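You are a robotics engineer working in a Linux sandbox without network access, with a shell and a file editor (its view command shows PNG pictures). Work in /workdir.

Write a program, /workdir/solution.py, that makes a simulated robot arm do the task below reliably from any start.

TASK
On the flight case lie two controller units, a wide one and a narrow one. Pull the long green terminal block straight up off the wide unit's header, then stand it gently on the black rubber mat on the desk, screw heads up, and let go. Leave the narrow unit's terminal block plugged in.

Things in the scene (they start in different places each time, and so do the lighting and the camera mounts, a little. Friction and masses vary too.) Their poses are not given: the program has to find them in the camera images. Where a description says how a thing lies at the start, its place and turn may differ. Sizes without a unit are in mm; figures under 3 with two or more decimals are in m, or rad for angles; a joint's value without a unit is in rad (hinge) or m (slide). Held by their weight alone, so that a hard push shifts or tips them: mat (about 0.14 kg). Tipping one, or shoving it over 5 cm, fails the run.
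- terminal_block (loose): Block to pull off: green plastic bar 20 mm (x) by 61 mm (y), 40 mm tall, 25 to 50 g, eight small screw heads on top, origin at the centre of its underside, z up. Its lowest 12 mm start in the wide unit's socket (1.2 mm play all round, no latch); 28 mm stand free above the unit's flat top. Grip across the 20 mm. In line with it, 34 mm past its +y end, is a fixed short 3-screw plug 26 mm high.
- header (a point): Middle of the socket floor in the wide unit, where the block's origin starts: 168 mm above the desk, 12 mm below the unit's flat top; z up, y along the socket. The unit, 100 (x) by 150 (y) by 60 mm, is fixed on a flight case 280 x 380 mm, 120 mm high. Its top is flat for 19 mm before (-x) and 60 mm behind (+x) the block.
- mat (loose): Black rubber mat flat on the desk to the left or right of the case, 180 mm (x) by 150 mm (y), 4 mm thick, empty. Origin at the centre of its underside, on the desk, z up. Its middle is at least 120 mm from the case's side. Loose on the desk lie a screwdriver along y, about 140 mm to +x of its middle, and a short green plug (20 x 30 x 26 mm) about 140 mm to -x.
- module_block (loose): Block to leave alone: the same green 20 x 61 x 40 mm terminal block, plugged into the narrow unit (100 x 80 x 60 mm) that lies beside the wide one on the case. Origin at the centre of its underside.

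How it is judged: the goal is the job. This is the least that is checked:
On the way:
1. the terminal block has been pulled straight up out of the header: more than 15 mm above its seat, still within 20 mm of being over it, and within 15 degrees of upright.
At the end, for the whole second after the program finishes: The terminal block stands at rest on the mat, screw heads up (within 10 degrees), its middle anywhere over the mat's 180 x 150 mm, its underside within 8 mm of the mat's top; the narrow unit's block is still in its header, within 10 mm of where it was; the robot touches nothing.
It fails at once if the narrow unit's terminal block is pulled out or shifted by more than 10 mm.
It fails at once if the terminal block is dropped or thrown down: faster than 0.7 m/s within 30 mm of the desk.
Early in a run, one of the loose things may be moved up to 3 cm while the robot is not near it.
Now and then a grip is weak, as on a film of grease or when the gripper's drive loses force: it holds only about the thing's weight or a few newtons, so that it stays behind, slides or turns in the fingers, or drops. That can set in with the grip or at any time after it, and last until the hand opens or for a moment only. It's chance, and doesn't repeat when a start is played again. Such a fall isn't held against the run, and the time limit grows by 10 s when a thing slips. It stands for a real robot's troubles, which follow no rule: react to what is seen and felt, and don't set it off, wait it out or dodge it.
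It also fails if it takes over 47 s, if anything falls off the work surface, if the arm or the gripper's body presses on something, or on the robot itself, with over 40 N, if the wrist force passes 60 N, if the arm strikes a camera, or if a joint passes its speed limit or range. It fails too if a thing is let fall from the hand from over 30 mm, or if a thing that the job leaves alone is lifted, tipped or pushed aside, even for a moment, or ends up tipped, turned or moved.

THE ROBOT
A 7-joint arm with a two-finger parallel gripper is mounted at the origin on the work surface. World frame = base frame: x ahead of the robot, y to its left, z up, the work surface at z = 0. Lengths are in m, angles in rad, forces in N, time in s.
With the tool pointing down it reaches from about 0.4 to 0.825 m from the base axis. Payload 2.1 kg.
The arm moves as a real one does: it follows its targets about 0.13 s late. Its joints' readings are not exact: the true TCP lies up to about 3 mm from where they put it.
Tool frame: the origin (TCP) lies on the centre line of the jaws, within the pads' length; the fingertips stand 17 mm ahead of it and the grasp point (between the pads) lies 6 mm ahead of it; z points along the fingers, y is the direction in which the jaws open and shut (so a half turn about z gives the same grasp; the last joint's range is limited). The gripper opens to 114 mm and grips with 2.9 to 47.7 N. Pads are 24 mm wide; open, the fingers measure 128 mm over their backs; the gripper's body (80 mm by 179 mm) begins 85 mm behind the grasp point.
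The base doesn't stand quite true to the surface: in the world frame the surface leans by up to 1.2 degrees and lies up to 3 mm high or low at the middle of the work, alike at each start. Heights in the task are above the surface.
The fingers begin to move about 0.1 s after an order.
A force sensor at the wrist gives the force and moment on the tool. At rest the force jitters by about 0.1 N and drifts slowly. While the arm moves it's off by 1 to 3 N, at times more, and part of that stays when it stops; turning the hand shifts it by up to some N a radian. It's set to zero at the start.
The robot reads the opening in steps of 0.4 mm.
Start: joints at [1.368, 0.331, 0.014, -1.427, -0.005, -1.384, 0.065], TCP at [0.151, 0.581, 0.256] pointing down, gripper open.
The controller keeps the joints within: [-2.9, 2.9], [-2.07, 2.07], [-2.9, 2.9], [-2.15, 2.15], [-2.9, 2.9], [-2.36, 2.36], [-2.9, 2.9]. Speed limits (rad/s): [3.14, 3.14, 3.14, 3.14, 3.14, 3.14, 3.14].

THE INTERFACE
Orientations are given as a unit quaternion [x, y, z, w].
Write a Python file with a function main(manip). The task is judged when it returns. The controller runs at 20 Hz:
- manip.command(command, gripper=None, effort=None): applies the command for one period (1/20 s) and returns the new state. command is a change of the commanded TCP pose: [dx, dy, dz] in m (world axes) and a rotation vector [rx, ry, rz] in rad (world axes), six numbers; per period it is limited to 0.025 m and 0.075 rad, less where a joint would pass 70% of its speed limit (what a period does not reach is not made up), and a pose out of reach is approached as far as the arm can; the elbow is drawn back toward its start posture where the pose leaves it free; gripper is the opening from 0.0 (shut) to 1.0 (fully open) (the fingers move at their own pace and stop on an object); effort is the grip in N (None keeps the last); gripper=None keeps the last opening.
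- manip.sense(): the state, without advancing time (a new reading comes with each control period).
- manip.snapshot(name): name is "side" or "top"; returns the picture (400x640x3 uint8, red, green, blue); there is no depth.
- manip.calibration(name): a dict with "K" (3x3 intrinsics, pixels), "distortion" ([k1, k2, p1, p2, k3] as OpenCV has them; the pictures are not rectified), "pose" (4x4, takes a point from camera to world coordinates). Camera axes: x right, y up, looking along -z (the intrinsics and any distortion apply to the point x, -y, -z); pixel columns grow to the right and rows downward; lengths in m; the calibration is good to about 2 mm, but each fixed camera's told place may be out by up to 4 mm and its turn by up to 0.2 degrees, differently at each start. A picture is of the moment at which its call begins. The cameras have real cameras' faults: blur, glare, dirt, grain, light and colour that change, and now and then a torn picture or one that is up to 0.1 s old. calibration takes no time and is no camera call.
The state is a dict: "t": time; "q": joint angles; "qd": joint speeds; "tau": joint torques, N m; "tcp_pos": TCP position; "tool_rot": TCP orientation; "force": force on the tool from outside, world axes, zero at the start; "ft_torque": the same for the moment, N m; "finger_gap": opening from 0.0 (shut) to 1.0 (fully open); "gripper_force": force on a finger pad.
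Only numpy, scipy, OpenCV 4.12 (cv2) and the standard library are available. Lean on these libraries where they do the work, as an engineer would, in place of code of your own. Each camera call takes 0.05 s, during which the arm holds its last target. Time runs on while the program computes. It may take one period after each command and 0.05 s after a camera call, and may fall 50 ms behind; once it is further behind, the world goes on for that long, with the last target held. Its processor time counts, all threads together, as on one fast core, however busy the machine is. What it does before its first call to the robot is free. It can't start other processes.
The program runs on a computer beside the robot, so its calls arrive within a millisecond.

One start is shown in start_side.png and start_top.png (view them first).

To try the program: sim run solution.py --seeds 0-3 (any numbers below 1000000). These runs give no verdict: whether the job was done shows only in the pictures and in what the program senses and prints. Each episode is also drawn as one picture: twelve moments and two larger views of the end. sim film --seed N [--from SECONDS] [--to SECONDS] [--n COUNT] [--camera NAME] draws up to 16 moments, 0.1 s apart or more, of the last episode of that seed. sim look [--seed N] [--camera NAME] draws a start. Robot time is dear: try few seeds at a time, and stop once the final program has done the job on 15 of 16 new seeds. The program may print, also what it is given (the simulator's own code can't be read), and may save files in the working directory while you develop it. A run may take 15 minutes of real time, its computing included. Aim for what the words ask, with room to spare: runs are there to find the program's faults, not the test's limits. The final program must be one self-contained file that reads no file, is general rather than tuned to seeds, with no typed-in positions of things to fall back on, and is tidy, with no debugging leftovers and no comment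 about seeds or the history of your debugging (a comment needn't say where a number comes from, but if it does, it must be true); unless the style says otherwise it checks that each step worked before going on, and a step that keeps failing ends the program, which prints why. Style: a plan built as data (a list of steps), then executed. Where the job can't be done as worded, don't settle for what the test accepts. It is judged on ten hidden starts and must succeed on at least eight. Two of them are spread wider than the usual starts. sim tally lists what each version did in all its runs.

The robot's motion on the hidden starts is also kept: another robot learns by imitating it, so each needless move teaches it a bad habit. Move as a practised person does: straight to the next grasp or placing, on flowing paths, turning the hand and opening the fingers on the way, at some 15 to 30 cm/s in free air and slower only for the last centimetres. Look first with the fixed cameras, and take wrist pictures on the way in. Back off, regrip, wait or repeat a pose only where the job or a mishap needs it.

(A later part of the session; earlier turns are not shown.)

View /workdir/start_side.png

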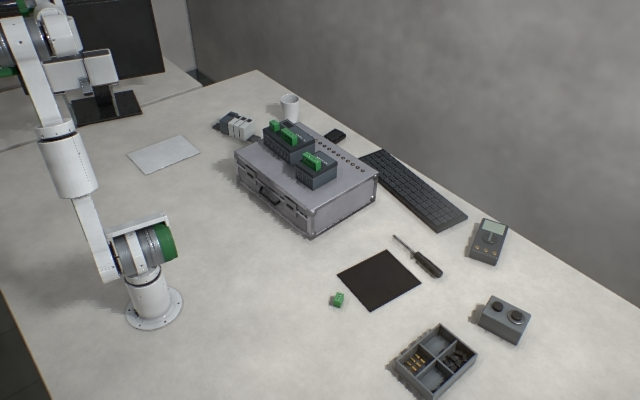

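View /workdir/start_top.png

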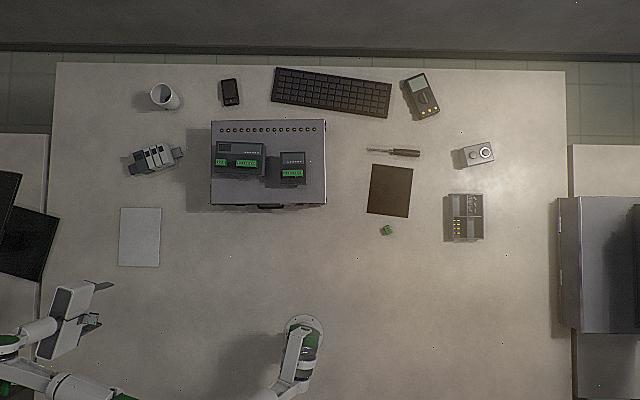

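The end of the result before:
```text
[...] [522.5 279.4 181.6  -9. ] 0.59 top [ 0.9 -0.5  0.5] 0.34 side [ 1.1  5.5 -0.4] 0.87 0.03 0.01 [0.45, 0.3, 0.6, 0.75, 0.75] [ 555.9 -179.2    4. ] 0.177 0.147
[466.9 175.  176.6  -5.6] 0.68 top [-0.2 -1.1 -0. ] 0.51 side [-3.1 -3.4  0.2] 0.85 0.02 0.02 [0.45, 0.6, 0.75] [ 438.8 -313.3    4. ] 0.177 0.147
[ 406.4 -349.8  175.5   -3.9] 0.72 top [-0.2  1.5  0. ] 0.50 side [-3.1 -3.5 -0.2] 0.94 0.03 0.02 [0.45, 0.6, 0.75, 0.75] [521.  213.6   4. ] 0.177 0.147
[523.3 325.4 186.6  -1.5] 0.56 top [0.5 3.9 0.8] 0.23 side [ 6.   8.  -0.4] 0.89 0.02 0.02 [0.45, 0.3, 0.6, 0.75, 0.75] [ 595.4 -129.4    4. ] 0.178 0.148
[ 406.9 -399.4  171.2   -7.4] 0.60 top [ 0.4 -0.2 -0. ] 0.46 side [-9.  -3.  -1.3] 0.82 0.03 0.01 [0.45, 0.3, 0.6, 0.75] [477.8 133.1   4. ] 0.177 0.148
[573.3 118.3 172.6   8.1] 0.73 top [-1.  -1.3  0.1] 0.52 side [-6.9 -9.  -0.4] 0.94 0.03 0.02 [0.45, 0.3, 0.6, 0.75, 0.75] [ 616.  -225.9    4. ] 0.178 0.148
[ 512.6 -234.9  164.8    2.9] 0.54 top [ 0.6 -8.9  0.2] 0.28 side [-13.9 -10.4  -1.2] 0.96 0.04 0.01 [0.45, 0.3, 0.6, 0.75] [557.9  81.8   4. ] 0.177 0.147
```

```bash
cd /workdir; cat > mot.py <<'E'
PERIOD=0.05
def tool_down(yaw):
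    c,s=np.cos(yaw),np.sin(yaw)
    return Rotation.from_matrix(turn(yaw)@np.array([[0,1,0],[1,0,0],[0,0,-1.]]))
def rounded(points, blend):
    points=np.array(points,float); out=[points[0]]
    legs=np.linalg.norm(np.diff(points,axis=0),axis=1)
    t=np.linspace(0,1,30)[:,None]
    for i in range(1,len(points)-1):
        a,b,c=points[i-1:i+2]
        da,dc=blend[i-1]
        a=b+(a-b)*min(da/legs[i-1],1 if i==1 else .5); c=b+(c-b)*min(dc/legs[i],1 if i==len(points)-2 else .5)
        out+=list((1-t)**2*a+2*t*(1-t)*b+t*t*c)
    out=np.array(out+[points[-1]])
    s=np.r_[0,np.cumsum(np.linalg.norm(np.diff(out,axis=0),axis=1))]
    S=np.linspace(0,s[-1],max(int(s[-1]/.001),4))
    return np.c_[[np.interp(S,s,c) for c in out.T]].T,S
def timed(P,S,cap):
    ds=S[1]; A=0.6
    k=np.linalg.norm(np.gradient(np.gradient(P,ds,axis=0),ds,axis=0),axis=1)
    v=np.minimum(cap,np.sqrt(1.0/(k+1e-6))); v[0]=v[-1]=0
    v=np.sqrt(np.min(v[None]**2+2*A*np.abs(S[:,None]-S[None]),axis=1))
    T=np.r_[0,np.cumsum(2*ds/(v[1:]+v[:-1]))]
    return np.interp(np.arange(PERIOD,T[-1]+PERIOD,PERIOD),T,S)
LOG=[]
class Arm:
    def __init__(s,m):
        s.m=m; s.state=m.sense(); s.pos=np.array(s.state['tcp_pos']); s.rot=Rotation.from_quat(s.state['tool_rot']); s.tag=''
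    def step(s,pos=None,rot=None,g=None,e=None):
        pos=s.pos if pos is None else pos; rot=s.rot if rot is None else rot
        s.state=s.m.command(np.r_[pos-s.pos,(rot*s.rot.inv()).as_rotvec()],gripper=g,effort=e)
        s.pos,s.rot=pos,rot
        LOG.append(dict(s.state,cmd=pos,crot=rot.as_quat(),tag=s.tag))
    def move(s,pts,blend,rot,cap,g=None,watch=None):
        P,S=rounded([s.pos]+pts,blend); r0=s.rot; dr=(rot*r0.inv()).as_rotvec()
        for d in timed(P,S,cap(S,S[-1]-S)):
            f=np.clip((d/S[-1]-.15)/.65,0,1); f=f*f*(3-2*f)
            s.step(np.array([np.interp(d,S,c) for c in P.T]),Rotation.from_rotvec(dr*f)*r0,g)
            if watch and watch(): return True
def main(manip):
    import pickle,os,time
    arm=Arm(manip)
    fr={n:[] for n in('top','side')}
    for i in range(3):
        for n in fr: fr[n].append(manip.snapshot(n))
    top,side=[View(manip.calibration(n),fr[n]) for n in fr]
    g=find_seated(top,side); p,q=fit_green([top,side],seated_bodies,g,np.array([.003,.003,.003,.03]))
    mat=find_mat(top)[0][1]; print(p,mat)
    z=.177+.016*p[1]
    grasp=np.array([p[0],p[1],z+.017+.008]); R=tool_down(p[3])
    arm.tag='go'
    over=grasp+UP*.075; mid=(arm.pos+over)/2; mid[:2]*=max(1,.5/np.linalg.norm(mid[:2]))
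    arm.move([mid,over,grasp],[(1,1),(.08,.045)],R,lambda a,b:np.where(b<.02,.05,.28),g=.05/.114)
    arm.tag='settle'
    for i in range(8): arm.step()
    arm.tag='close'
    for i in range(20): arm.step(g=0,e=5)
    arm.tag='centre'
    for i in range(10):
        ax=turn(p[3])[:,0]; f=arm.state['force']@ax
        arm.step(arm.pos+ax*np.clip(f*.0001,-.0005,.0005))
    arm.tag='squeeze'
    for i in range(8): arm.step(g=0,e=20)
    arm.tag='carry'
    down=mat.centre+UP*(.012+.025+.016*mat.centre[1]-.003)
    arm.move([arm.pos+UP*.075,np.r_[down[:2],arm.pos[2]+.075],down+UP*.02],[(.04,.08),(.16,.16)],R,lambda a,b:np.where(a<.02,.05,.28))
    arm.tag='touch'
    for i in range(5): arm.step()
    f0=arm.state['force'][2]
    for i in range(50):
        arm.step(arm.pos-UP*.00075)
        if arm.state['force'][2]-f0>3:break
    arm.tag='hold'
    for i in range(8): arm.step()
    print('touch',arm.state['tcp_pos'],arm.state['force'])
    arm.tag='open'
    for i in range(12): arm.step(g=.05/.114)
    arm.move([arm.pos+UP*.08],[],R,lambda a,b:a*0+.2)
    for i in range(5): arm.step()
    pickle.dump(dict(log=LOG,p=p,mat=mat.centre),open('/workdir/data/l_%d_%d.pkl'%(p[0]*1e3,p[1]*1e3),'wb'))
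E
cat vis.py mot.py > try1.py; sim run try1.py --seeds 0-1; ls pics data/l*
cat > show.py <<'E'
import pickle,sys,numpy as np
from scipy.spatial.transform import Rotation as R
np.set_printoptions(precision=1,suppress=True,linewidth=200,floatmode='fixed')
d=pickle.load(open(sys.argv[1],'rb'));a,b=(float(x) for x in sys.argv[2:4]) if len(sys.argv)>2 else (0,99)
for i,s in enumerate(d['log']):
    if not a<=s['t']<=b or (s['tag'] in('go',) and i%5): continue
    print('%.2f'%s['t'],s['tag'],s['cmd']*1e3,(s['tcp_pos']-s['cmd'])*1e3,np.degrees((R.from_quat(s['tool_rot'])*R.from_quat(s['crot']).inv()).as_rotvec()),'F',s['force'],'M',s['ft_torque']*100,'gap %.1f gf %.1f'%(s['finger_gap']*114,s['gripper_force']))
E
python3 show.py $(ls data/l_*|head -1)
```

```text
seed 0: ran (13.41 s, 0.06 s of it while the program computed)
  peaks (forces smoothed over 0.04 s; joint_speed as a share of its limit): {'wrist_N': 15.02, 'joint_speed': 0.2}
  printed:
    [ 0.45772723  0.14628397  0.17272868 -0.22425756] Patch(centre=array([ 0.51725826, -0.13230512,  0.004     ]), yaw=np.float64(-1.080746943966209), width=np.float64(0.13542542058351742), length=np.float64(0.17726712137899672))
    touch [ 0.5193371  -0.13408748  0.04024787] [-1.65951623  1.96869266 14.27116653]
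seed 1: ran (15.03 s, 0.08 s of it while the program computed)
  peaks (forces smoothed over 0.04 s; joint_speed as a share of its limit): {'wrist_N': 8.51, 'joint_speed': 0.29}
  printed:
    [ 0.51385628 -0.10683505  0.16964     0.16284427] Patch(centre=array([0.59075141, 0.30828909, 0.004     ]), yaw=np.float64(-1.5707171984205412), width=np.float64(0.1499906107525939), length=np.float64(0.17913472427762273))
    touch [0.59267161 0.30639481 0.04458727] [0.0670281  0.68457611 8.28568313]
seed 0 drawn, picture: /workdir/pics/film_22_0.png
seed 1 drawn, picture: /workdir/pics/film_22_1.png
2 run
data/l_457_146.pkl
data/l_513_-106.pkl

pics:
film_22_0.png
film_22_1.png
0.41 go [149.2 582.0 252.8] [-0.5  0.7  0.0] [ 0.0 -0.0  0.0] F [-0.3 -0.2  0.0] M [ 0.0  0.1 -0.0] gap 114.2 gf 0.0
0.66 go [166.2 562.2 254.1] [-12.3  13.4   1.2] [ 0.1 -0.2  0.4] F [-0.8  1.2  0.1] M [ 4.6  2.4 -0.2] gap 92.9 gf 0.0
0.91 go [205.9 515.1 257.2] [-18.5  23.1   1.5] [ 0.0 -0.3  0.1] F [-0.4 -0.4 -1.5] M [ 2.6 -0.2  0.2] gap 59.0 gf 0.0
1.16 go [250.1 460.9 260.8] [-16.7  23.7   1.9] [ 0.1 -0.3 -0.1] F [ 0.7  0.7 -0.1] M [ 1.7 -0.4 -0.1] gap 50.2 gf 0.0
1.41 go [293.1 405.7 264.3] [-15.9  23.8   2.0] [ 0.1 -0.3 -0.2] F [-0.4  1.7 -1.0] M [ 2.5 -1.3  0.1] gap 49.9 gf 0.0
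1.66 go [334.4 349.3 267.8] [-15.0  24.5   2.1] [ 0.1 -0.4 -0.2] F [0.7 0.2 1.0] M [ 2.1 -0.6  0.0] gap 49.9 gf 0.0
1.91 go [373.2 291.2 271.2] [-13.9  25.3   2.2] [ 0.2 -0.4 -0.2] F [ 0.9 -0.3  0.2] M [ 1.7 -1.5  0.1] gap 49.9 gf 0.0
2.16 go [408.7 230.9 274.6] [-12.7  25.8   2.0] [ 0.1 -0.4 -0.1] F [-1.0  0.5 -0.8] M [ 1.5 -1.9 -0.0] gap 49.9 gf 0.0
2.41 go [441.8 173.8 271.6] [-13.2  21.2   6.3] [ 0.1 -0.3 -0.0] F [ 1.3  0.0 -0.2] M [-0.9 -1.9 -0.1] gap 49.9 gf 0.0
2.66 go [457.3 147.0 243.2] [-2.2  5.4 21.5] [ 0.2 -0.7 -0.1] F [ 0.4 -0.1  0.3] M [-2.1 -1.5  0.5] gap 49.9 gf 0.0
2.91 go [457.7 146.3 220.2] [ 2.2 -3.3 12.0] [ 0.1 -0.4 -0.2] F [ 0.7 -0.4 -0.6] M [ 1.4 -1.7 -0.4] gap 49.9 gf 0.0
3.16 go [457.7 146.3 207.7] [ 2.0 -1.6  9.0] [ 0.1 -0.4  0.0] F [-0.2  0.0 -0.6] M [ 0.9 -1.2  0.2] gap 49.9 gf 0.0
3.36 settle [457.7 146.3 204.3] [ 1.8 -1.6  3.9] [ 0.0 -0.3  0.0] F [-0.1 -0.4 -0.5] M [ 0.5 -0.6 -0.1] gap 49.9 gf 0.0
3.41 settle [457.7 146.3 204.3] [ 1.9 -1.6  3.3] [ 0.0 -0.3  0.0] F [-0.5 -0.1  0.1] M [ 0.7 -0.3  0.0] gap 49.9 gf 0.0
3.46 settle [457.7 146.3 204.3] [ 2.0 -1.6  2.8] [-0.0 -0.3  0.0] F [-0.1  0.3  0.1] M [1.5 0.1 0.0] gap 49.9 gf 0.0
3.51 settle [457.7 146.3 204.3] [ 2.0 -1.7  2.4] [-0.0 -0.3 -0.0] F [ 0.1  0.5 -0.3] M [ 1.9 -0.3  0.3] gap 49.9 gf 0.0
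3.56 settle [457.7 146.3 204.3] [ 2.0 -1.7  2.1] [-0.0 -0.2 -0.0] F [-0.0 -0.0 -0.1] M [ 1.1 -0.4 -0.5] gap 49.9 gf 0.0
3.61 settle [457.7 146.3 204.3] [ 2.0 -1.7  1.8] [-0.1 -0.2 -0.0] F [-0.2  0.4 -0.6] M [ 1.3 -1.4  0.2] gap 49.9 gf 0.0
3.66 settle [457.7 146.3 204.3] [ 2.0 -1.7  1.5] [-0.1 -0.2 -0.0] F [-0.1  0.0 -0.5] M [ 1.0 -0.7  0.0] gap 49.9 gf 0.0
3.71 settle [457.7 146.3 204.3] [ 2.0 -1.8  1.5] [-0.1 -0.2 -0.0] F [-0.0  0.0 -0.3] M [ 1.6 -1.4 -0.8] gap 49.9 gf 0.0
3.76 close [457.7 146.3 204.3] [ 2.0 -1.8  1.7] [-0.1 -0.2 -0.0] F [ 0.1  0.1 -0.2] M [ 0.5 -1.6  0.1] gap 49.9 gf 0.0
3.81 close [457.7 146.3 204.3] [ 2.0 -1.8  1.9] [-0.1 -0.2 -0.0] F [ 0.0  0.0 -0.5] M [ 1.0 -1.6  0.6] gap 49.9 gf 0.0
3.86 close [457.7 146.3 204.3] [ 2.0 -1.8  2.1] [-0.0 -0.3 -0.0] F [ 0.0  0.0 -0.1] M [ 1.2 -1.7  0.7] gap 47.2 gf 0.0
3.91 close [457.7 146.3 204.3] [ 2.0 -1.9  2.3] [-0.0 -0.3 -0.0] F [ 0.2  0.2 -0.3] M [ 0.9 -1.2 -0.2] gap 41.5 gf 0.0
3.96 close [457.7 146.3 204.3] [ 2.0 -1.8  2.4] [-0.0 -0.3 -0.0] F [-0.0  0.2 -0.1] M [ 1.7 -0.8  0.0] gap 35.4 gf 0.0
4.01 close [457.7 146.3 204.3] [ 1.7 -1.8  2.5] [-0.0 -0.2 -0.0] F [0.3 0.7 0.8] M [13.3 13.5  3.2] gap 28.5 gf 0.8
4.06 close [457.7 146.3 204.3] [-1.5 -2.0  2.6] [-0.1  0.3  0.1] F [-3.7 -0.3  3.5] M [ 1.0 79.8  1.4] gap 22.1 gf 1.6
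4.11 close [457.7 146.3 204.3] [-2.1 -0.7  2.6] [-0.1  0.3  0.2] F [-2.9  0.8  2.6] M [ 8.5 83.4  8.4] gap 20.2 gf 5.0
4.16 close [457.7 146.3 204.3] [-2.0 -0.5  2.6] [-0.1  0.2  0.2] F [-4.4 -0.2  2.8] M [  9.2 102.9   4.8] gap 20.2 gf 5.0
4.21 close [457.7 146.3 204.3] [-2.0 -0.5  2.6] [-0.0  0.2  0.2] F [-5.4  0.3  3.5] M [ 11.2 124.6   6.2] gap 20.2 gf 5.0
4.26 close [457.7 146.3 204.3] [-2.0 -0.5  2.6] [-0.0  0.2  0.2] F [-5.7  0.3  3.8] M [ 13.9 135.6   6.6] gap 20.2 gf 5.0
4.31 close [457.7 146.3 204.3] [-2.0 -0.5  2.6] [-0.0  0.2  0.2] F [-5.8  0.5  3.5] M [ 14.5 135.3   7.2] gap 20.2 gf 5.0
4.36 close [457.7 146.3 204.3] [-2.0 -0.5  2.6] [-0.0  0.2  0.2] F [-5.8  0.6  3.6] M [ 14.9 135.4   7.3] gap 20.2 gf 5.0
4.41 close [457.7 146.3 204.3] [-2.0 -0.5  2.6] [-0.0  0.2  0.2] F [-5.8  0.6  3.7] M [ 14.7 135.5   7.4] gap 20.2 gf 5.0
4.46 close [457.7 146.3 204.3] [-2.0 -0.5  2.6] [-0.0  0.2  0.2] F [-5.9  0.5  3.7] M [ 14.6 134.7   7.3] gap 20.2 gf 5.0
4.51 close [457.7 146.3 204.3] [-2.0 -0.6  2.6] [-0.0  0.2  0.2] F [-5.9  0.4  3.6] M [ 15.6 135.6   6.8] gap 20.2 gf 5.0
4.56 close [457.7 146.3 204.3] [-2.0 -0.5  2.6] [-0.0  0.2  0.2] F [-5.8  0.6  3.6] M [ 14.9 135.4   6.9] gap 20.2 gf 5.0
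4.61 close [457.7 146.3 204.3] [-2.0 -0.5  2.6] [-0.0  0.2  0.2] F [-6.0  0.6  3.7] M [ 15.5 135.9   6.5] gap 20.2 gf 5.0
4.66 close [457.7 146.3 204.3] [-2.0 -0.5  2.6] [-0.0  0.2  0.2] F [-5.9  0.5  3.8] M [ 15.3 134.8   6.8] gap 20.2 gf 5.0
4.71 close [457.7 146.3 204.3] [-2.0 -0.5  2.6] [-0.0  0.2  0.2] F [-5.9  0.5  3.7] M [ 16.0 136.1   7.3] gap 20.2 gf 5.0
4.76 centre [457.2 146.4 204.3] [-1.5 -0.7  2.6] [-0.0  0.2  0.2] F [-5.9  0.5  3.6] M [ 15.5 135.7   7.0] gap 20.2 gf 5.0
4.81 centre [456.8 146.5 204.3] [-1.0 -0.8  2.6] [-0.0  0.2  0.2] F [-5.8  0.3  3.5] M [ 14.6 130.2   7.5] gap 20.2 gf 5.0
4.86 centre [456.3 146.6 204.3] [-0.6 -0.9  2.6] [-0.0  0.2  0.2] F [-5.2  0.3  3.0] M [ 13.8 119.7   6.8] gap 20.2 gf 5.0
4.91 centre [455.8 146.7 204.3] [-0.1 -1.0  2.6] [-0.0  0.1  0.2] F [-4.4  0.4  2.5] M [ 11.9 107.3   7.4] gap 20.2 gf 5.0
4.96 centre [455.4 146.8 204.3] [ 0.3 -1.1  2.6] [-0.0  0.0  0.2] F [-4.6  0.5  2.5] M [ 10.9 107.3   7.1] gap 20.2 gf 5.0
5.01 centre [454.9 146.9 204.3] [ 0.7 -1.2  2.6] [-0.0 -0.0  0.1] F [-4.6  0.3  2.3] M [ 11.6 109.5   7.4] gap 20.2 gf 5.0
5.06 centre [454.5 147.0 204.3] [ 1.1 -1.3  2.6] [-0.0 -0.1  0.1] F [-4.7  0.4  2.0] M [ 12.9 107.7   8.4] gap 20.2 gf 5.0
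5.11 centre [454.0 147.1 204.3] [ 1.5 -1.4  2.6] [-0.0 -0.1  0.1] F [-4.8  0.5  2.0] M [ 13.9 104.5   9.2] gap 20.2 gf 5.0
5.16 centre [453.5 147.2 204.3] [ 2.0 -1.5  2.6] [-0.0 -0.2  0.1] F [-4.7  0.4  1.4] M [15.1 99.1  8.8] gap 20.2 gf 5.0
5.21 centre [453.1 147.3 204.3] [ 2.4 -1.6  2.6] [ 0.0 -0.2  0.1] F [-4.0  0.4  1.2] M [15.9 91.6  8.8] gap 20.2 gf 5.0
5.26 squeeze [453.1 147.3 204.3] [ 2.2 -1.5  2.5] [ 0.0 -0.3  0.0] F [-3.5  0.6  0.9] M [13.3 83.5  9.3] gap 20.2 gf 20.0
5.31 squeeze [453.1 147.3 204.3] [ 2.2 -1.5  2.6] [ 0.0 -0.3  0.0] F [-3.1  0.8  0.3] M [15.1 75.1  9.7] gap 20.2 gf 20.0
5.36 squeeze [453.1 147.3 204.3] [ 2.2 -1.5  2.5] [ 0.0 -0.3  0.0] F [-3.1  1.0  0.5] M [16.9 72.0  9.7] gap 20.2 gf 20.0
5.41 squeeze [453.1 147.3 204.3] [ 2.2 -1.5  2.6] [ 0.0 -0.3 -0.0] F [-3.0  1.2  0.2] M [19.5 69.8  9.7] gap 20.2 gf 20.0
5.46 squeeze [453.1 147.3 204.3] [ 2.2 -1.5  2.6] [ 0.0 -0.3 -0.0] F [-3.0  0.9  0.1] M [20.8 68.8  8.9] gap 20.2 gf 20.0
5.51 squeeze [453.1 147.3 204.3] [ 2.2 -1.5  2.6] [ 0.0 -0.3 -0.0] F [-2.9  1.1  0.0] M [22.3 68.4  9.4] gap 20.2 gf 20.0
5.56 squeeze [453.1 147.3 204.3] [ 2.2 -1.5  2.6] [ 0.0 -0.3 -0.0] F [-2.8  1.2 -0.0] M [23.9 68.4  8.9] gap 20.2 gf 20.0
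5.61 squeeze [453.1 147.3 204.3] [ 2.2 -1.5  2.6] [ 0.0 -0.3 -0.0] F [-2.8  1.3 -0.1] M [24.4 68.8  8.7] gap 20.2 gf 20.0
5.66 carry [453.1 147.3 205.2] [ 2.2 -1.5  1.7] [ 0.0 -0.3 -0.0] F [-2.7  1.2 -0.5] M [24.9 68.4  8.6] gap 20.2 gf 20.0
5.71 carry [453.1 147.3 207.2] [ 2.2 -1.6 -0.2] [ 0.0 -0.3 -0.0] F [-2.5  0.8 -0.7] M [25.4 66.3  8.0] gap 20.2 gf 20.0
5.76 carry [453.1 147.3 209.7] [ 2.0 -2.0 -2.2] [-0.0 -0.3 -0.1] F [-1.8  0.7 -0.6] M [21.3 47.2  5.9] gap 20.2 gf 20.0
5.81 carry [453.1 147.3 212.2] [ 1.7 -3.0 -3.8] [-0.1 -0.3 -0.1] F [-0.6  0.2 -0.7] M [15.1 18.7  2.2] gap 20.2 gf 19.9
5.86 carry [453.1 147.3 214.7] [ 1.7 -3.0 -4.4] [-0.1 -0.3 -0.1] F [-0.3  0.6 -1.0] M [20.9 10.2  2.5] gap 20.2 gf 19.9
5.91 carry [453.1 147.3 217.2] [ 1.7 -3.0 -4.3] [-0.1 -0.3 -0.1] F [-0.2  0.3 -0.5] M [16.8 14.4  3.4] gap 20.2 gf 19.9
5.96 carry [453.1 147.3 219.7] [ 1.7 -3.1 -4.0] [-0.1 -0.3 -0.1] F [-0.1  0.7 -0.4] M [11.4 17.1  2.6] gap 20.2 gf 19.9
6.01 carry [453.1 147.3 222.2] [ 1.7 -3.1 -3.8] [-0.1 -0.3 -0.1] F [-0.6  1.1 -0.2] M [ 7.5 18.1  1.9] gap 20.2 gf 19.9
6.06 carry [453.1 147.3 225.0] [ 2.8 -3.1 -3.7] [-0.1 -0.5 -0.2] F [ 0.6  0.2 -0.5] M [ 0.6 -1.2  0.2] gap 20.2 gf 19.9
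6.11 carry [453.1 147.3 229.0] [ 4.3 -2.6 -4.8] [ 0.0 -0.7 -0.2] F [ 0.2  0.4 -0.4] M [ 1.1 -1.5 -0.2] gap 20.2 gf 19.9
6.16 carry [453.1 147.3 234.6] [ 4.2 -2.5 -7.2] [ 0.1 -0.7 -0.2] F [-0.6  0.2 -0.2] M [ 0.1  0.4 -0.2] gap 20.2 gf 19.9
6.21 carry [453.1 147.3 241.6] [  3.4  -2.5 -10.3] [ 0.0 -0.5 -0.2] F [-0.7 -0.5 -0.5] M [ 0.3 -1.2  0.1] gap 20.2 gf 19.9
6.26 carry [453.4 145.8 249.8] [  2.8  -0.8 -13.3] [ 0.0 -0.5 -0.1] F [-1.3 -0.7 -0.5] M [ 1.7 -0.7 -0.6] gap 20.2 gf 19.9
6.31 carry [454.3 142.2 257.2] [  1.9   2.8 -14.1] [ 0.0 -0.5 -0.1] F [-1.4 -0.6 -0.8] M [ 4.0  0.6 -0.3] gap 20.2 gf 19.9
6.36 carry [455.5 136.7 263.4] [  1.1   7.3 -13.1] [ 0.1 -0.5 -0.1] F [-0.2  0.3 -0.4] M [ 5.3 -0.8 -0.0] gap 20.2 gf 19.9
6.41 carry [457.2 129.3 268.6] [  0.2  11.9 -11.1] [ 0.1 -0.5 -0.0] F [-0.3  0.3 -0.5] M [ 1.9 -0.8  0.1] gap 20.2 gf 19.9
6.46 carry [459.4 119.8 272.7] [-1.0 17.4 -8.8] [ 0.1 -0.5  0.1] F [-0.3  0.7 -0.9] M [ 8.7  1.4 -0.2] gap 20.2 gf 19.9
6.51 carry [461.9 108.9 275.8] [-2.1 21.7 -6.4] [ 0.1 -0.5  0.2] F [-2.6  0.1 -0.8] M [ 7.2  0.7 -0.5] gap 20.2 gf 19.9
6.56 carry [464.8  96.4 277.9] [-2.8 25.3 -4.0] [ 0.1 -0.5  0.2] F [-2.5 -1.5 -0.5] M [5.1 0.3 0.3] gap 20.2 gf 19.9
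6.61 carry [467.9  82.8 279.0] [-3.4 28.2 -1.7] [ 0.0 -0.5  0.1] F [-0.8  0.3 -0.3] M [ 4.7 -0.3 -0.2] gap 20.2 gf 19.9
6.66 carry [471.0  69.2 279.3] [-3.8 30.0  0.6] [ 0.0 -0.6  0.1] F [ 2.6  0.6 -0.6] M [ 5.4 -2.2 -0.3] gap 20.2 gf 19.9
6.71 carry [474.2  55.5 279.3] [-4.1 30.6  2.9] [ 0.0 -0.6  0.0] F [2.0 0.3 1.6] M [ 4.1 -0.2  0.1] gap 20.2 gf 19.9
6.76 carry [477.3  41.9 279.3] [-4.1 30.6  4.3] [ 0.0 -0.7 -0.0] F [-0.1 -0.4  0.3] M [ 2.5 -0.9  0.3] gap 20.2 gf 19.9
6.81 carry [480.4  28.2 279.3] [-4.2 30.6  4.9] [ 0.0 -0.7 -0.1] F [ 0.7 -1.2 -0.5] M [ 1.7 -0.4 -0.4] gap 20.2 gf 19.9
6.86 carry [483.5  14.8 279.3] [-4.3 30.4  5.1] [ 0.0 -0.7 -0.1] F [ 1.2 -0.5  1.4] M [ 2.0 -1.0  0.0] gap 20.2 gf 19.9
6.91 carry [486.3   2.6 279.2] [-4.0 29.0  5.3] [ 0.0 -0.7 -0.1] F [-1.2  1.1  0.8] M [ 2.1 -1.2 -0.2] gap 20.2 gf 19.9
6.96 carry [488.9  -8.7 278.7] [-3.6 26.9  5.8] [ 0.0 -0.7 -0.1] F [-0.6 -0.4  0.4] M [ 0.9 -0.9  0.4] gap 20.2 gf 19.9
7.01 carry [491.5 -20.1 277.6] [-3.4 25.4  6.8] [-0.0 -0.7 -0.2] F [-0.2 -0.2  0.7] M [ 0.4 -2.4 -0.4] gap 20.2 gf 19.9
7.06 carry [493.9 -30.6 275.8] [-3.3 23.3  8.0] [-0.0 -0.7 -0.2] F [-0.4 -0.2  0.7] M [ 1.3 -1.5 -0.2] gap 20.2 gf 19.9
7.11 carry [496.3 -40.8 273.4] [-3.3 21.5  9.4] [-0.1 -0.7 -0.2] F [-0.3  0.6  0.7] M [-4.1 -1.4 -0.3] gap 20.2 gf 19.9
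7.16 carry [498.4 -50.1 270.6] [-3.0 20.1 10.7] [-0.0 -0.7 -0.2] F [0.9 2.1 2.2] M [ 0.5 -2.1 -0.7] gap 20.2 gf 19.9
7.21 carry [500.4 -58.9 267.2] [-2.7 18.8 11.9] [-0.0 -0.7 -0.2] F [-0.3  0.5  0.3] M [ 0.2 -1.4 -0.1] gap 20.2 gf 19.9
7.26 carry [502.4 -67.6 262.9] [-2.5 17.9 13.5] [-0.0 -0.7 -0.2] F [-0.2  1.3 -0.7] M [ 1.2 -0.9 -0.0] gap 20.2 gf 19.9
7.31 carry [504.2 -75.3 258.4] [-2.2 16.5 14.8] [-0.0 -0.7 -0.1] F [0.5 0.7 0.0] M [ 0.7 -2.0  0.3] gap 20.2 gf 19.9
7.36 carry [505.9 -83.0 252.9] [-2.0 15.5 16.4] [-0.1 -0.7 -0.1] F [0.6 0.1 0.7] M [ 0.8 -0.6  0.3] gap 20.2 gf 19.9
7.41 carry [507.5 -89.8 247.1] [-1.6 14.3 17.9] [-0.1 -0.7 -0.1] F [-0.7  1.4  0.2] M [ 0.9 -0.2 -0.6] gap 20.2 gf 19.9
7.46 carry [509.0 -96.4 240.3] [-0.9 13.2 20.3] [-0.1 -0.7 -0.1] F [-0.3  1.8 -0.1] M [1.1 0.2 0.1] gap 20.2 gf 19.9
7.51 carry [ 510.4 -102.2  233.3] [ 0.5 11.7 22.6] [-0.1 -0.9 -0.1] F [-0.4  0.6 -0.3] M [ 1.5 -0.6 -0.4] gap 20.2 gf 19.9
7.56 carry [ 511.6 -107.7  225.4] [ 1.6 10.3 24.5] [-0.1 -1.0 -0.1] F [ 1.1  0.8 -0.3] M [ 0.0 -5.2 -0.1] gap 20.2 gf 19.9
7.61 carry [ 512.7 -112.4  217.2] [ 1.5  8.9 25.3] [-0.1 -0.9 -0.1] F [-0.2  0.2 -1.1] M [ 1.6 -0.6 -0.5] gap 20.2 gf 19.9
7.66 carry [ 513.7 -117.0  207.6] [ 1.2  7.6 26.5] [-0.1 -0.8 -0.2] F [-0.8 -0.4 -0.5] M [ 1.9 -1.0 -0.4] gap 20.2 gf 19.9
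7.71 carry [ 514.6 -120.9  197.5] [ 1.2  6.0 28.1] [-0.1 -0.8 -0.2] F [-0.4  1.3 -0.4] M [-0.3 -0.7 -0.2] gap 20.2 gf 19.9
7.76 carry [ 515.4 -124.1  187.4] [ 1.5  4.4 29.0] [-0.1 -0.7 -0.2] F [-0.6  0.7  0.9] M [ 1.5 -1.3 -0.6] gap 20.2 gf 19.9
7.81 carry [ 516.0 -126.8  176.4] [ 1.8  3.0 30.2] [-0.1 -0.7 -0.2] F [ 1.0  1.1 -0.8] M [ 0.1 -1.4 -0.4] gap 20.2 gf 19.9
7.86 carry [ 516.5 -128.9  164.9] [ 2.2  1.7 31.5] [-0.1 -0.7 -0.2] F [1.2 0.3 1.4] M [ 0.1 -1.7 -0.4] gap 20.2 gf 19.9
7.91 carry [ 516.9 -130.6  152.6] [ 2.6  0.5 33.0] [-0.1 -0.7 -0.2] F [-0.3  2.4  1.4] M [ 0.5 -2.2  0.2] gap 20.2 gf 19.9
7.96 carry [ 517.1 -131.7  139.2] [ 3.0 -0.8 35.1] [-0.2 -0.7 -0.2] F [-0.1  0.6 -0.3] M [ 0.2 -0.7 -0.2] gap 20.2 gf 19.9
8.01 carry [ 517.2 -132.2  126.4] [ 3.4 -2.2 35.8] [-0.2 -0.7 -0.2] F [-0.5 -1.1 -0.8] M [ 0.7 -1.2 -0.1] gap 20.2 gf 19.9
8.06 carry [ 517.3 -132.3  113.0] [ 3.7 -3.3 36.4] [-0.2 -0.7 -0.2] F [ 0.0  0.8 -1.2] M [-0.4 -1.5  0.1] gap 20.2 gf 19.9
8.11 carry [ 517.3 -132.3  100.7] [ 4.0 -4.0 35.8] [-0.2 -0.7 -0.2] F [-0.3 -0.3  0.9] M [ 0.4 -1.5 -0.3] gap 20.2 gf 19.9
8.16 carry [ 517.3 -132.3   89.8] [ 4.0 -4.3 33.7] [-0.1 -0.7 -0.2] F [-1.4 -0.2 -0.5] M [ 0.4 -2.2 -0.2] gap 20.2 gf 19.9
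8.21 carry [ 517.3 -132.3   80.5] [ 4.0 -4.3 30.8] [-0.1 -0.7 -0.2] F [-2.1  1.4  0.2] M [ 0.6  0.1 -0.6] gap 20.2 gf 19.9
8.26 carry [ 517.3 -132.3   72.7] [ 4.0 -4.1 27.5] [-0.1 -0.6 -0.1] F [ 1.3 -0.6 -0.9] M [ 1.7 -1.2 -0.4] gap 20.2 gf 19.9
8.31 carry [ 517.3 -132.3   66.3] [ 4.0 -3.7 24.1] [-0.1 -0.6 -0.1] F [-0.1 -0.6 -1.0] M [ 2.2 -0.1  0.1] gap 20.2 gf 19.9
8.36 carry [ 517.3 -132.3   61.5] [ 4.1 -3.1 20.5] [-0.1 -0.6 -0.0] F [-0.4 -2.0 -0.5] M [ 1.2 -1.1  0.1] gap 20.2 gf 19.9
8.41 carry [ 517.3 -132.3   58.1] [ 4.3 -2.5 17.0] [-0.1 -0.6  0.0] F [ 0.2  0.1 -0.2] M [ 4.6 -2.4  0.0] gap 20.2 gf 19.9
8.46 carry [ 517.3 -132.3   56.5] [ 4.0 -2.5 13.0] [-0.1 -0.6  0.0] F [-0.5  0.1 -0.3] M [ 0.7 -2.1  0.1] gap 20.2 gf 19.9
8.51 carry [ 517.3 -132.3   55.9] [ 3.5 -2.5  9.5] [-0.1 -0.5  0.0] F [-0.2  1.5 -0.8] M [ 2.1 -1.6 -0.3] gap 20.2 gf 19.9
8.56 touch [ 517.3 -132.3   55.9] [ 3.2 -2.3  6.7] [-0.1 -0.5  0.0] F [ 0.0 -0.2 -0.6] M [ 1.6  0.0 -0.0] gap 20.2 gf 19.9
8.61 touch [ 517.3 -132.3   55.9] [ 3.0 -2.0  5.2] [-0.0 -0.5 -0.0] F [ 0.0 -0.5 -1.2] M [ 1.6 -1.3 -0.0] gap 20.2 gf 19.9
8.66 touch [ 517.3 -132.3   55.9] [ 2.9 -2.0  4.4] [-0.0 -0.5 -0.0] F [ 0.0 -0.5 -0.8] M [ 1.4 -0.4 -0.3] gap 20.2 gf 19.9
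8.71 touch [ 517.3 -132.3   55.9] [ 2.8 -2.0  4.0] [-0.0 -0.4 -0.0] F [ 0.1 -0.3  0.1] M [ 1.4 -0.7 -0.0] gap 20.2 gf 19.9
8.76 touch [ 517.3 -132.3   55.9] [ 2.7 -2.0  3.5] [-0.0 -0.4 -0.0] F [ 0.7  0.4 -0.3] M [ 1.5 -1.7 -0.5] gap 20.2 gf 19.9
8.81 touch [ 517.3 -132.3   55.1] [ 2.5 -2.0  3.9] [-0.0 -0.4 -0.0] F [ 0.3  0.2 -0.5] M [ 1.8 -1.5  0.4] gap 20.2 gf 19.9
8.86 touch [ 517.3 -132.3   54.4] [ 2.4 -2.0  4.2] [-0.0 -0.4 -0.0] F [-0.1  0.2 -0.7] M [ 1.6 -0.9 -0.2] gap 20.2 gf 19.9
8.91 touch [ 517.3 -132.3   53.6] [ 2.3 -1.9  4.4] [-0.0 -0.4 -0.0] F [ 0.0 -0.1 -0.2] M [ 1.1 -1.0 -0.7] gap 20.2 gf 19.9
8.96 touch [ 517.3 -132.3   52.9] [ 2.2 -1.9  4.7] [-0.0 -0.4 -0.0] F [-0.1 -0.3 -0.3] M [ 0.9 -0.8  0.0] gap 20.2 gf 19.9
9.01 touch [ 517.3 -132.3   52.1] [ 2.3 -1.9  4.9] [-0.0 -0.4 -0.0] F [0.0 0.0 0.2] M [ 0.7 -0.3 -0.1] gap 20.2 gf 19.9
9.06 touch [ 517.3 -132.3   51.4] [ 2.3 -1.9  5.0] [-0.0 -0.4 -0.0] F [-0.5 -0.2 -0.2] M [ 0.5 -0.6 -0.3] gap 20.2 gf 19.9
9.11 touch [ 517.3 -132.3   50.6] [ 2.2 -1.9  4.9] [ 0.0 -0.4 -0.0] F [-0.4 -0.1 -0.4] M [ 0.6 -0.9  0.1] gap 20.2 gf 19.9
9.16 touch [ 517.3 -132.3   49.9] [ 2.1 -1.9  4.9] [-0.0 -0.4 -0.0] F [ 0.3  0.3 -0.2] M [ 1.2 -0.6  0.1] gap 20.2 gf 19.9
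9.21 touch [ 517.3 -132.3   49.1] [ 2.1 -1.9  4.8] [ 0.0 -0.4 -0.0] F [-0.3 -0.4 -0.6] M [ 1.2 -0.8 -0.2] gap 20.2 gf 19.9
9.26 touch [ 517.3 -132.3   48.4] [ 2.1 -1.8  4.8] [ 0.0 -0.3 -0.0] F [ 0.1  0.1 -0.0] M [ 0.5 -0.7  0.1] gap 20.2 gf 19.9
9.31 touch [ 517.3 -132.3   47.6] [ 2.0 -1.8  4.7] [ 0.0 -0.3 -0.0] F [ 0.1 -0.3 -0.4] M [ 1.6 -1.7 -0.3] gap 20.2 gf 19.9
9.36 touch [ 517.3 -132.3   46.9] [ 2.0 -1.9  4.6] [ 0.0 -0.3 -0.0] F [ 0.4  0.6 -0.3] M [ 2.1 -2.2 -0.4] gap 20.2 gf 19.9
9.41 touch [ 517.3 -132.3   46.1] [ 2.0 -1.8  4.6] [ 0.0 -0.3 -0.0] F [-0.1  0.2  0.2] M [ 1.2 -0.9 -0.5] gap 20.2 gf 19.9
9.46 touch [ 517.3 -132.3   45.4] [ 2.0 -1.8  4.6] [ 0.0 -0.3 -0.0] F [-0.0 -0.1 -0.1] M [ 1.2 -1.0 -0.2] gap 20.2 gf 19.9
9.51 touch [ 517.3 -132.3   44.6] [ 2.0 -1.8  4.6] [ 0.0 -0.3 -0.0] F [ 0.0  0.2 -0.6] M [ 1.1 -2.0 -0.4] gap 20.2 gf 19.9
9.56 touch [ 517.3 -132.3   43.9] [ 2.0 -1.9  4.6] [ 0.0 -0.3 -0.0] F [ 0.4  0.1 -0.4] M [ 0.9 -1.1 -0.0] gap 20.2 gf 19.9
9.61 touch [ 517.3 -132.3   43.1] [ 2.0 -1.8  4.6] [ 0.0 -0.3 -0.0] F [ 0.7 -0.2  0.3] M [ 0.9 -0.8 -0.3] gap 20.2 gf 19.9
9.66 touch [ 517.3 -132.3   42.4] [ 2.0 -1.8  4.5] [ 0.0 -0.3 -0.0] F [ 0.3 -0.5 -0.0] M [ 0.1 -1.0 -0.2] gap 20.2 gf 19.9
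9.71 touch [ 517.3 -132.3   41.6] [ 2.0 -1.8  4.5] [ 0.0 -0.3 -0.0] F [-0.1 -0.1 -0.6] M [-0.5 -0.9 -0.2] gap 20.2 gf 19.9
9.76 touch [ 517.3 -132.3   40.9] [ 2.0 -1.8  4.5] [ 0.0 -0.3 -0.0] F [ 0.3 -0.1 -0.3] M [ 0.5 -1.4  0.2] gap 20.2 gf 19.9
9.81 touch [ 517.3 -132.3   40.1] [ 2.0 -1.8  4.5] [ 0.0 -0.3 -0.0] F [ 0.0 -0.1 -0.3] M [ 0.7 -1.3 -0.1] gap 20.2 gf 19.9
9.86 touch [ 517.3 -132.3   39.4] [ 2.0 -1.8  4.5] [ 0.0 -0.3 -0.0] F [-0.2  0.0 -0.2] M [ 1.6 -1.3  0.0] gap 20.2 gf 19.9
9.91 touch [ 517.3 -132.3   38.6] [ 2.0 -1.8  4.6] [ 0.0 -0.3 -0.0] F [-0.1  0.3 -0.4] M [ 1.2 -1.0 -0.6] gap 20.2 gf 19.9
9.96 touch [ 517.3 -132.3   37.9] [ 2.0 -1.8  4.5] [ 0.0 -0.3 -0.0] F [-0.3 -0.0 -0.4] M [ 0.1 -1.0  0.4] gap 20.2 gf 19.9
10.01 touch [ 517.3 -132.3   37.1] [ 2.0 -1.8  4.5] [ 0.0 -0.3 -0.0] F [-0.4  0.3 -0.8] M [ 0.4 -0.4 -0.1] gap 20.2 gf 19.9
10.06 touch [ 517.3 -132.3   36.4] [ 2.0 -1.8  4.5] [ 0.0 -0.3 -0.0] F [ 0.2  0.8 -0.2] M [ 2.1 -0.7 -0.6] gap 20.2 gf 19.9
10.11 touch [ 517.3 -132.3   35.6] [ 2.0 -1.8  4.8] [ 0.0 -0.3 -0.0] F [0.1 0.6 2.7] M [ 5.4  0.6 -0.5] gap 20.2 gf 19.9
10.16 hold [ 517.3 -132.3   35.6] [ 2.0 -1.8  4.7] [ 0.0 -0.3 -0.0] F [0.1 1.3 5.6] M [ 6.2 -2.9 -0.5] gap 20.2 gf 19.9
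10.21 hold [ 517.3 -132.3   35.6] [ 2.0 -1.8  4.7] [ 0.0 -0.3 -0.0] F [0.0 1.0 6.3] M [ 6.7 -2.5 -0.1] gap 20.2 gf 19.9
10.26 hold [ 517.3 -132.3   35.6] [ 2.0 -1.8  4.7] [ 0.0 -0.2 -0.0] F [-0.1  1.0  7.4] M [ 7.4 -3.4 -0.8] gap 20.2 gf 19.9
10.31 hold [ 517.3 -132.3   35.6] [ 2.0 -1.8  4.7] [ 0.0 -0.2 -0.0] F [-0.3  0.9  8.8] M [10.4  3.9 -0.5] gap 20.2 gf 19.9
10.36 hold [ 517.3 -132.3   35.6] [ 2.0 -1.8  4.6] [ 0.0 -0.2 -0.0] F [-0.6  1.1 10.3] M [15.3 12.5 -0.3] gap 20.2 gf 19.9
10.41 hold [ 517.3 -132.3   35.6] [ 2.1 -1.8  4.6] [ 0.0 -0.2 -0.0] F [-1.2  1.6 11.7] M [19.8 19.8 -0.4] gap 20.2 gf 19.9
10.46 hold [ 517.3 -132.3   35.6] [ 2.1 -1.8  4.6] [ 0.0 -0.2 -0.0] F [-1.3  1.7 13.0] M [24.4 27.7 -0.7] gap 20.2 gf 20.0
10.51 hold [ 517.3 -132.3   35.6] [ 2.1 -1.8  4.6] [ 0.0 -0.1 -0.0] F [-1.7  2.0 14.3] M [28.2 35.7 -0.4] gap 20.2 gf 20.0
10.56 open [ 517.3 -132.3   35.6] [ 2.1 -1.8  4.6] [ 0.0 -0.1 -0.0] F [-2.1  2.2 15.4] M [31.6 43.4 -0.3] gap 20.2 gf 20.0
10.61 open [ 517.3 -132.3   35.6] [ 2.1 -1.8  4.6] [ 0.0 -0.1 -0.0] F [-2.3  2.0 14.9] M [32.2 48.2 -0.3] gap 20.2 gf 20.0
10.66 open [ 517.3 -132.3   35.6] [ 3.4 -2.0  2.6] [-0.0 -0.5 -0.2] F [ 2.9 -0.9 -1.5] M [ -1.4 -22.0  -0.5] gap 22.8 gf 0.0
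10.71 open [ 517.3 -132.3   35.6] [ 1.2 -1.6  2.4] [ 0.0 -0.1 -0.1] F [ 0.3 -0.6  1.4] M [ 1.4 -0.4 -0.3] gap 28.5 gf 0.0
10.76 open [ 517.3 -132.3   35.6] [-0.3 -1.2  1.8] [ 0.1  0.1 -0.1] F [-0.7  0.0 -0.1] M [2.8 2.0 0.3] gap 34.6 gf 0.0
10.81 open [ 517.3 -132.3   35.6] [ 0.3 -1.5  1.7] [ 0.1 -0.0 -0.1] F [-0.3 -0.5  0.1] M [ 0.9 -1.3 -0.5] gap 41.5 gf 0.0
10.86 open [ 517.3 -132.3   35.6] [ 1.3 -1.8  1.6] [ 0.0 -0.2 -0.1] F [-0.3 -0.2 -0.1] M [ 1.3 -0.7  0.0] gap 46.8 gf 0.0
10.91 open [ 517.3 -132.3   35.6] [ 2.4 -2.0  1.5] [-0.0 -0.4 -0.1] F [ 0.8 -0.2 -0.3] M [ 2.1 -2.1  0.4] gap 48.7 gf 0.0
10.96 open [ 517.3 -132.3   35.6] [ 2.4 -2.0  1.4] [-0.0 -0.4 -0.1] F [ 0.4  0.3 -0.6] M [ 2.6 -1.6 -0.4] gap 49.5 gf 0.0
11.01 open [ 517.3 -132.3   35.6] [ 2.2 -2.0  1.3] [-0.0 -0.3 -0.1] F [ 0.2  0.2 -0.4] M [ 1.1 -1.6  0.1] gap 49.9 gf 0.0
11.06 open [ 517.3 -132.3   35.6] [ 2.2 -2.0  1.3] [-0.0 -0.3 -0.1] F [ 0.3  0.1 -0.4] M [ 1.4 -1.9  0.5] gap 49.9 gf 0.0
11.11 open [ 517.3 -132.3   35.6] [ 2.1 -2.0  1.5] [-0.0 -0.3 -0.1] F [-0.0 -0.0 -0.5] M [ 1.0 -1.0 -0.1] gap 49.9 gf 0.0
11.16 open [ 517.3 -132.3   36.5] [ 2.1 -1.9  0.8] [-0.0 -0.3 -0.1] F [-0.3  0.3 -0.5] M [ 1.7 -1.8  0.5] gap 49.9 gf 0.0
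11.21 open [ 517.3 -132.3   38.6] [ 2.0 -1.9 -0.9] [-0.0 -0.3 -0.1] F [-0.1  0.6 -0.8] M [ 1.0 -1.9 -0.2] gap 49.9 gf 0.0
11.26 open [ 517.3 -132.3   42.4] [ 1.6 -1.8 -3.7] [ 0.0 -0.3 -0.0] F [-0.3 -0.4 -0.3] M [ 0.8 -1.8 -0.1] gap 49.9 gf 0.0
11.31 open [ 517.3 -132.3   47.6] [ 0.7 -1.6 -7.2] [ 0.0 -0.2 -0.0] F [ 0.0 -0.6 -0.3] M [ 1.0 -3.6 -0.5] gap 49.9 gf 0.0
11.36 open [ 517.3 -132.3   54.4] [ -0.7  -1.3 -11.2] [ 0.1 -0.0 -0.1] F [-0.3 -0.4 -0.7] M [ 1.7 -0.9 -0.5] gap 49.9 gf 0.0
11.41 open [ 517.3 -132.3   62.6] [ -1.8  -1.1 -14.7] [ 0.1  0.2 -0.1] F [ 0.6 -1.2 -2.2] M [ 1.4 -1.2 -0.3] gap 49.9 gf 0.0
11.46 open [ 517.3 -132.3   72.3] [ -2.3  -1.0 -17.8] [ 0.1  0.3 -0.1] F [ 0.6 -0.5 -1.8] M [ 1.0 -0.8  0.3] gap 49.9 gf 0.0
11.51 open [ 517.3 -132.3   82.3] [ -1.6  -1.2 -19.7] [ 0.1  0.2 -0.1] F [ 0.3 -0.0 -2.3] M [ 1.0 -1.7 -0.0] gap 49.9 gf 0.0
11.56 open [ 517.3 -132.3   91.5] [ -0.3  -1.5 -19.9] [ 0.1 -0.0 -0.1] F [-0.9 -0.3 -0.0] M [ 0.7 -0.8 -0.1] gap 49.9 gf 0.0
11.61 open [ 517.3 -132.3   99.3] [  1.1  -1.9 -18.2] [ 0.0 -0.3 -0.1] F [-0.5 -0.7  0.0] M [ 0.6 -3.4  0.3] gap 49.9 gf 0.0
11.66 open [ 517.3 -132.3  105.5] [  1.4  -2.0 -15.4] [-0.0 -0.3 -0.1] F [ 0.4 -0.9  1.2] M [ 1.4 -1.7 -0.1] gap 49.9 gf 0.0
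11.71 open [ 517.3 -132.3  110.3] [  1.5  -2.0 -12.1] [-0.0 -0.4 -0.1] F [-0.2 -0.5  0.6] M [ 0.8 -2.4 -0.4] gap 49.9 gf 0.0
11.76 open [ 517.3 -132.3  113.5] [ 1.6 -1.9 -8.7] [-0.0 -0.4 -0.0] F [ 0.3 -0.7  0.8] M [1.4 0.1 0.2] gap 49.9 gf 0.0
11.81 open [ 517.3 -132.3  115.1] [ 1.7 -1.9 -4.9] [-0.0 -0.4 -0.0] F [-0.5 -0.3  0.6] M [ 0.9 -1.0  0.8] gap 49.9 gf 0.0
11.86 open [ 517.3 -132.3  115.6] [ 1.8 -1.9 -1.7] [-0.0 -0.4 -0.0] F [-0.7 -0.6  0.5] M [ 1.3 -1.5 -0.4] gap 49.9 gf 0.0
11.91 open [ 517.3 -132.3  115.6] [ 1.8 -1.8  0.5] [-0.0 -0.4 -0.0] F [0.8 0.0 0.6] M [ 1.1 -2.3 -0.3] gap 49.9 gf 0.0
11.96 open [ 517.3 -132.3  115.6] [ 1.8 -1.8  1.7] [ 0.0 -0.4 -0.0] F [ 0.8  0.1 -0.3] M [ 1.4 -2.6 -0.6] gap 49.9 gf 0.0
12.01 open [ 517.3 -132.3  115.6] [ 1.6 -1.7  2.1] [ 0.0 -0.3 -0.0] F [ 0.2 -0.2 -0.6] M [ 0.4 -1.4 -0.1] gap 49.9 gf 0.0
12.06 open [ 517.3 -132.3  115.6] [ 1.6 -1.7  2.2] [ 0.0 -0.3 -0.0] F [ 0.2  0.2 -0.5] M [ 0.9 -1.7 -0.5] gap 49.9 gf 0.0
12.11 open [ 517.3 -132.3  115.6] [ 1.6 -1.7  2.3] [ 0.0 -0.3 -0.0] F [ 0.2  0.0 -0.3] M [ 0.8 -1.7 -0.1] gap 49.9 gf 0.0
```

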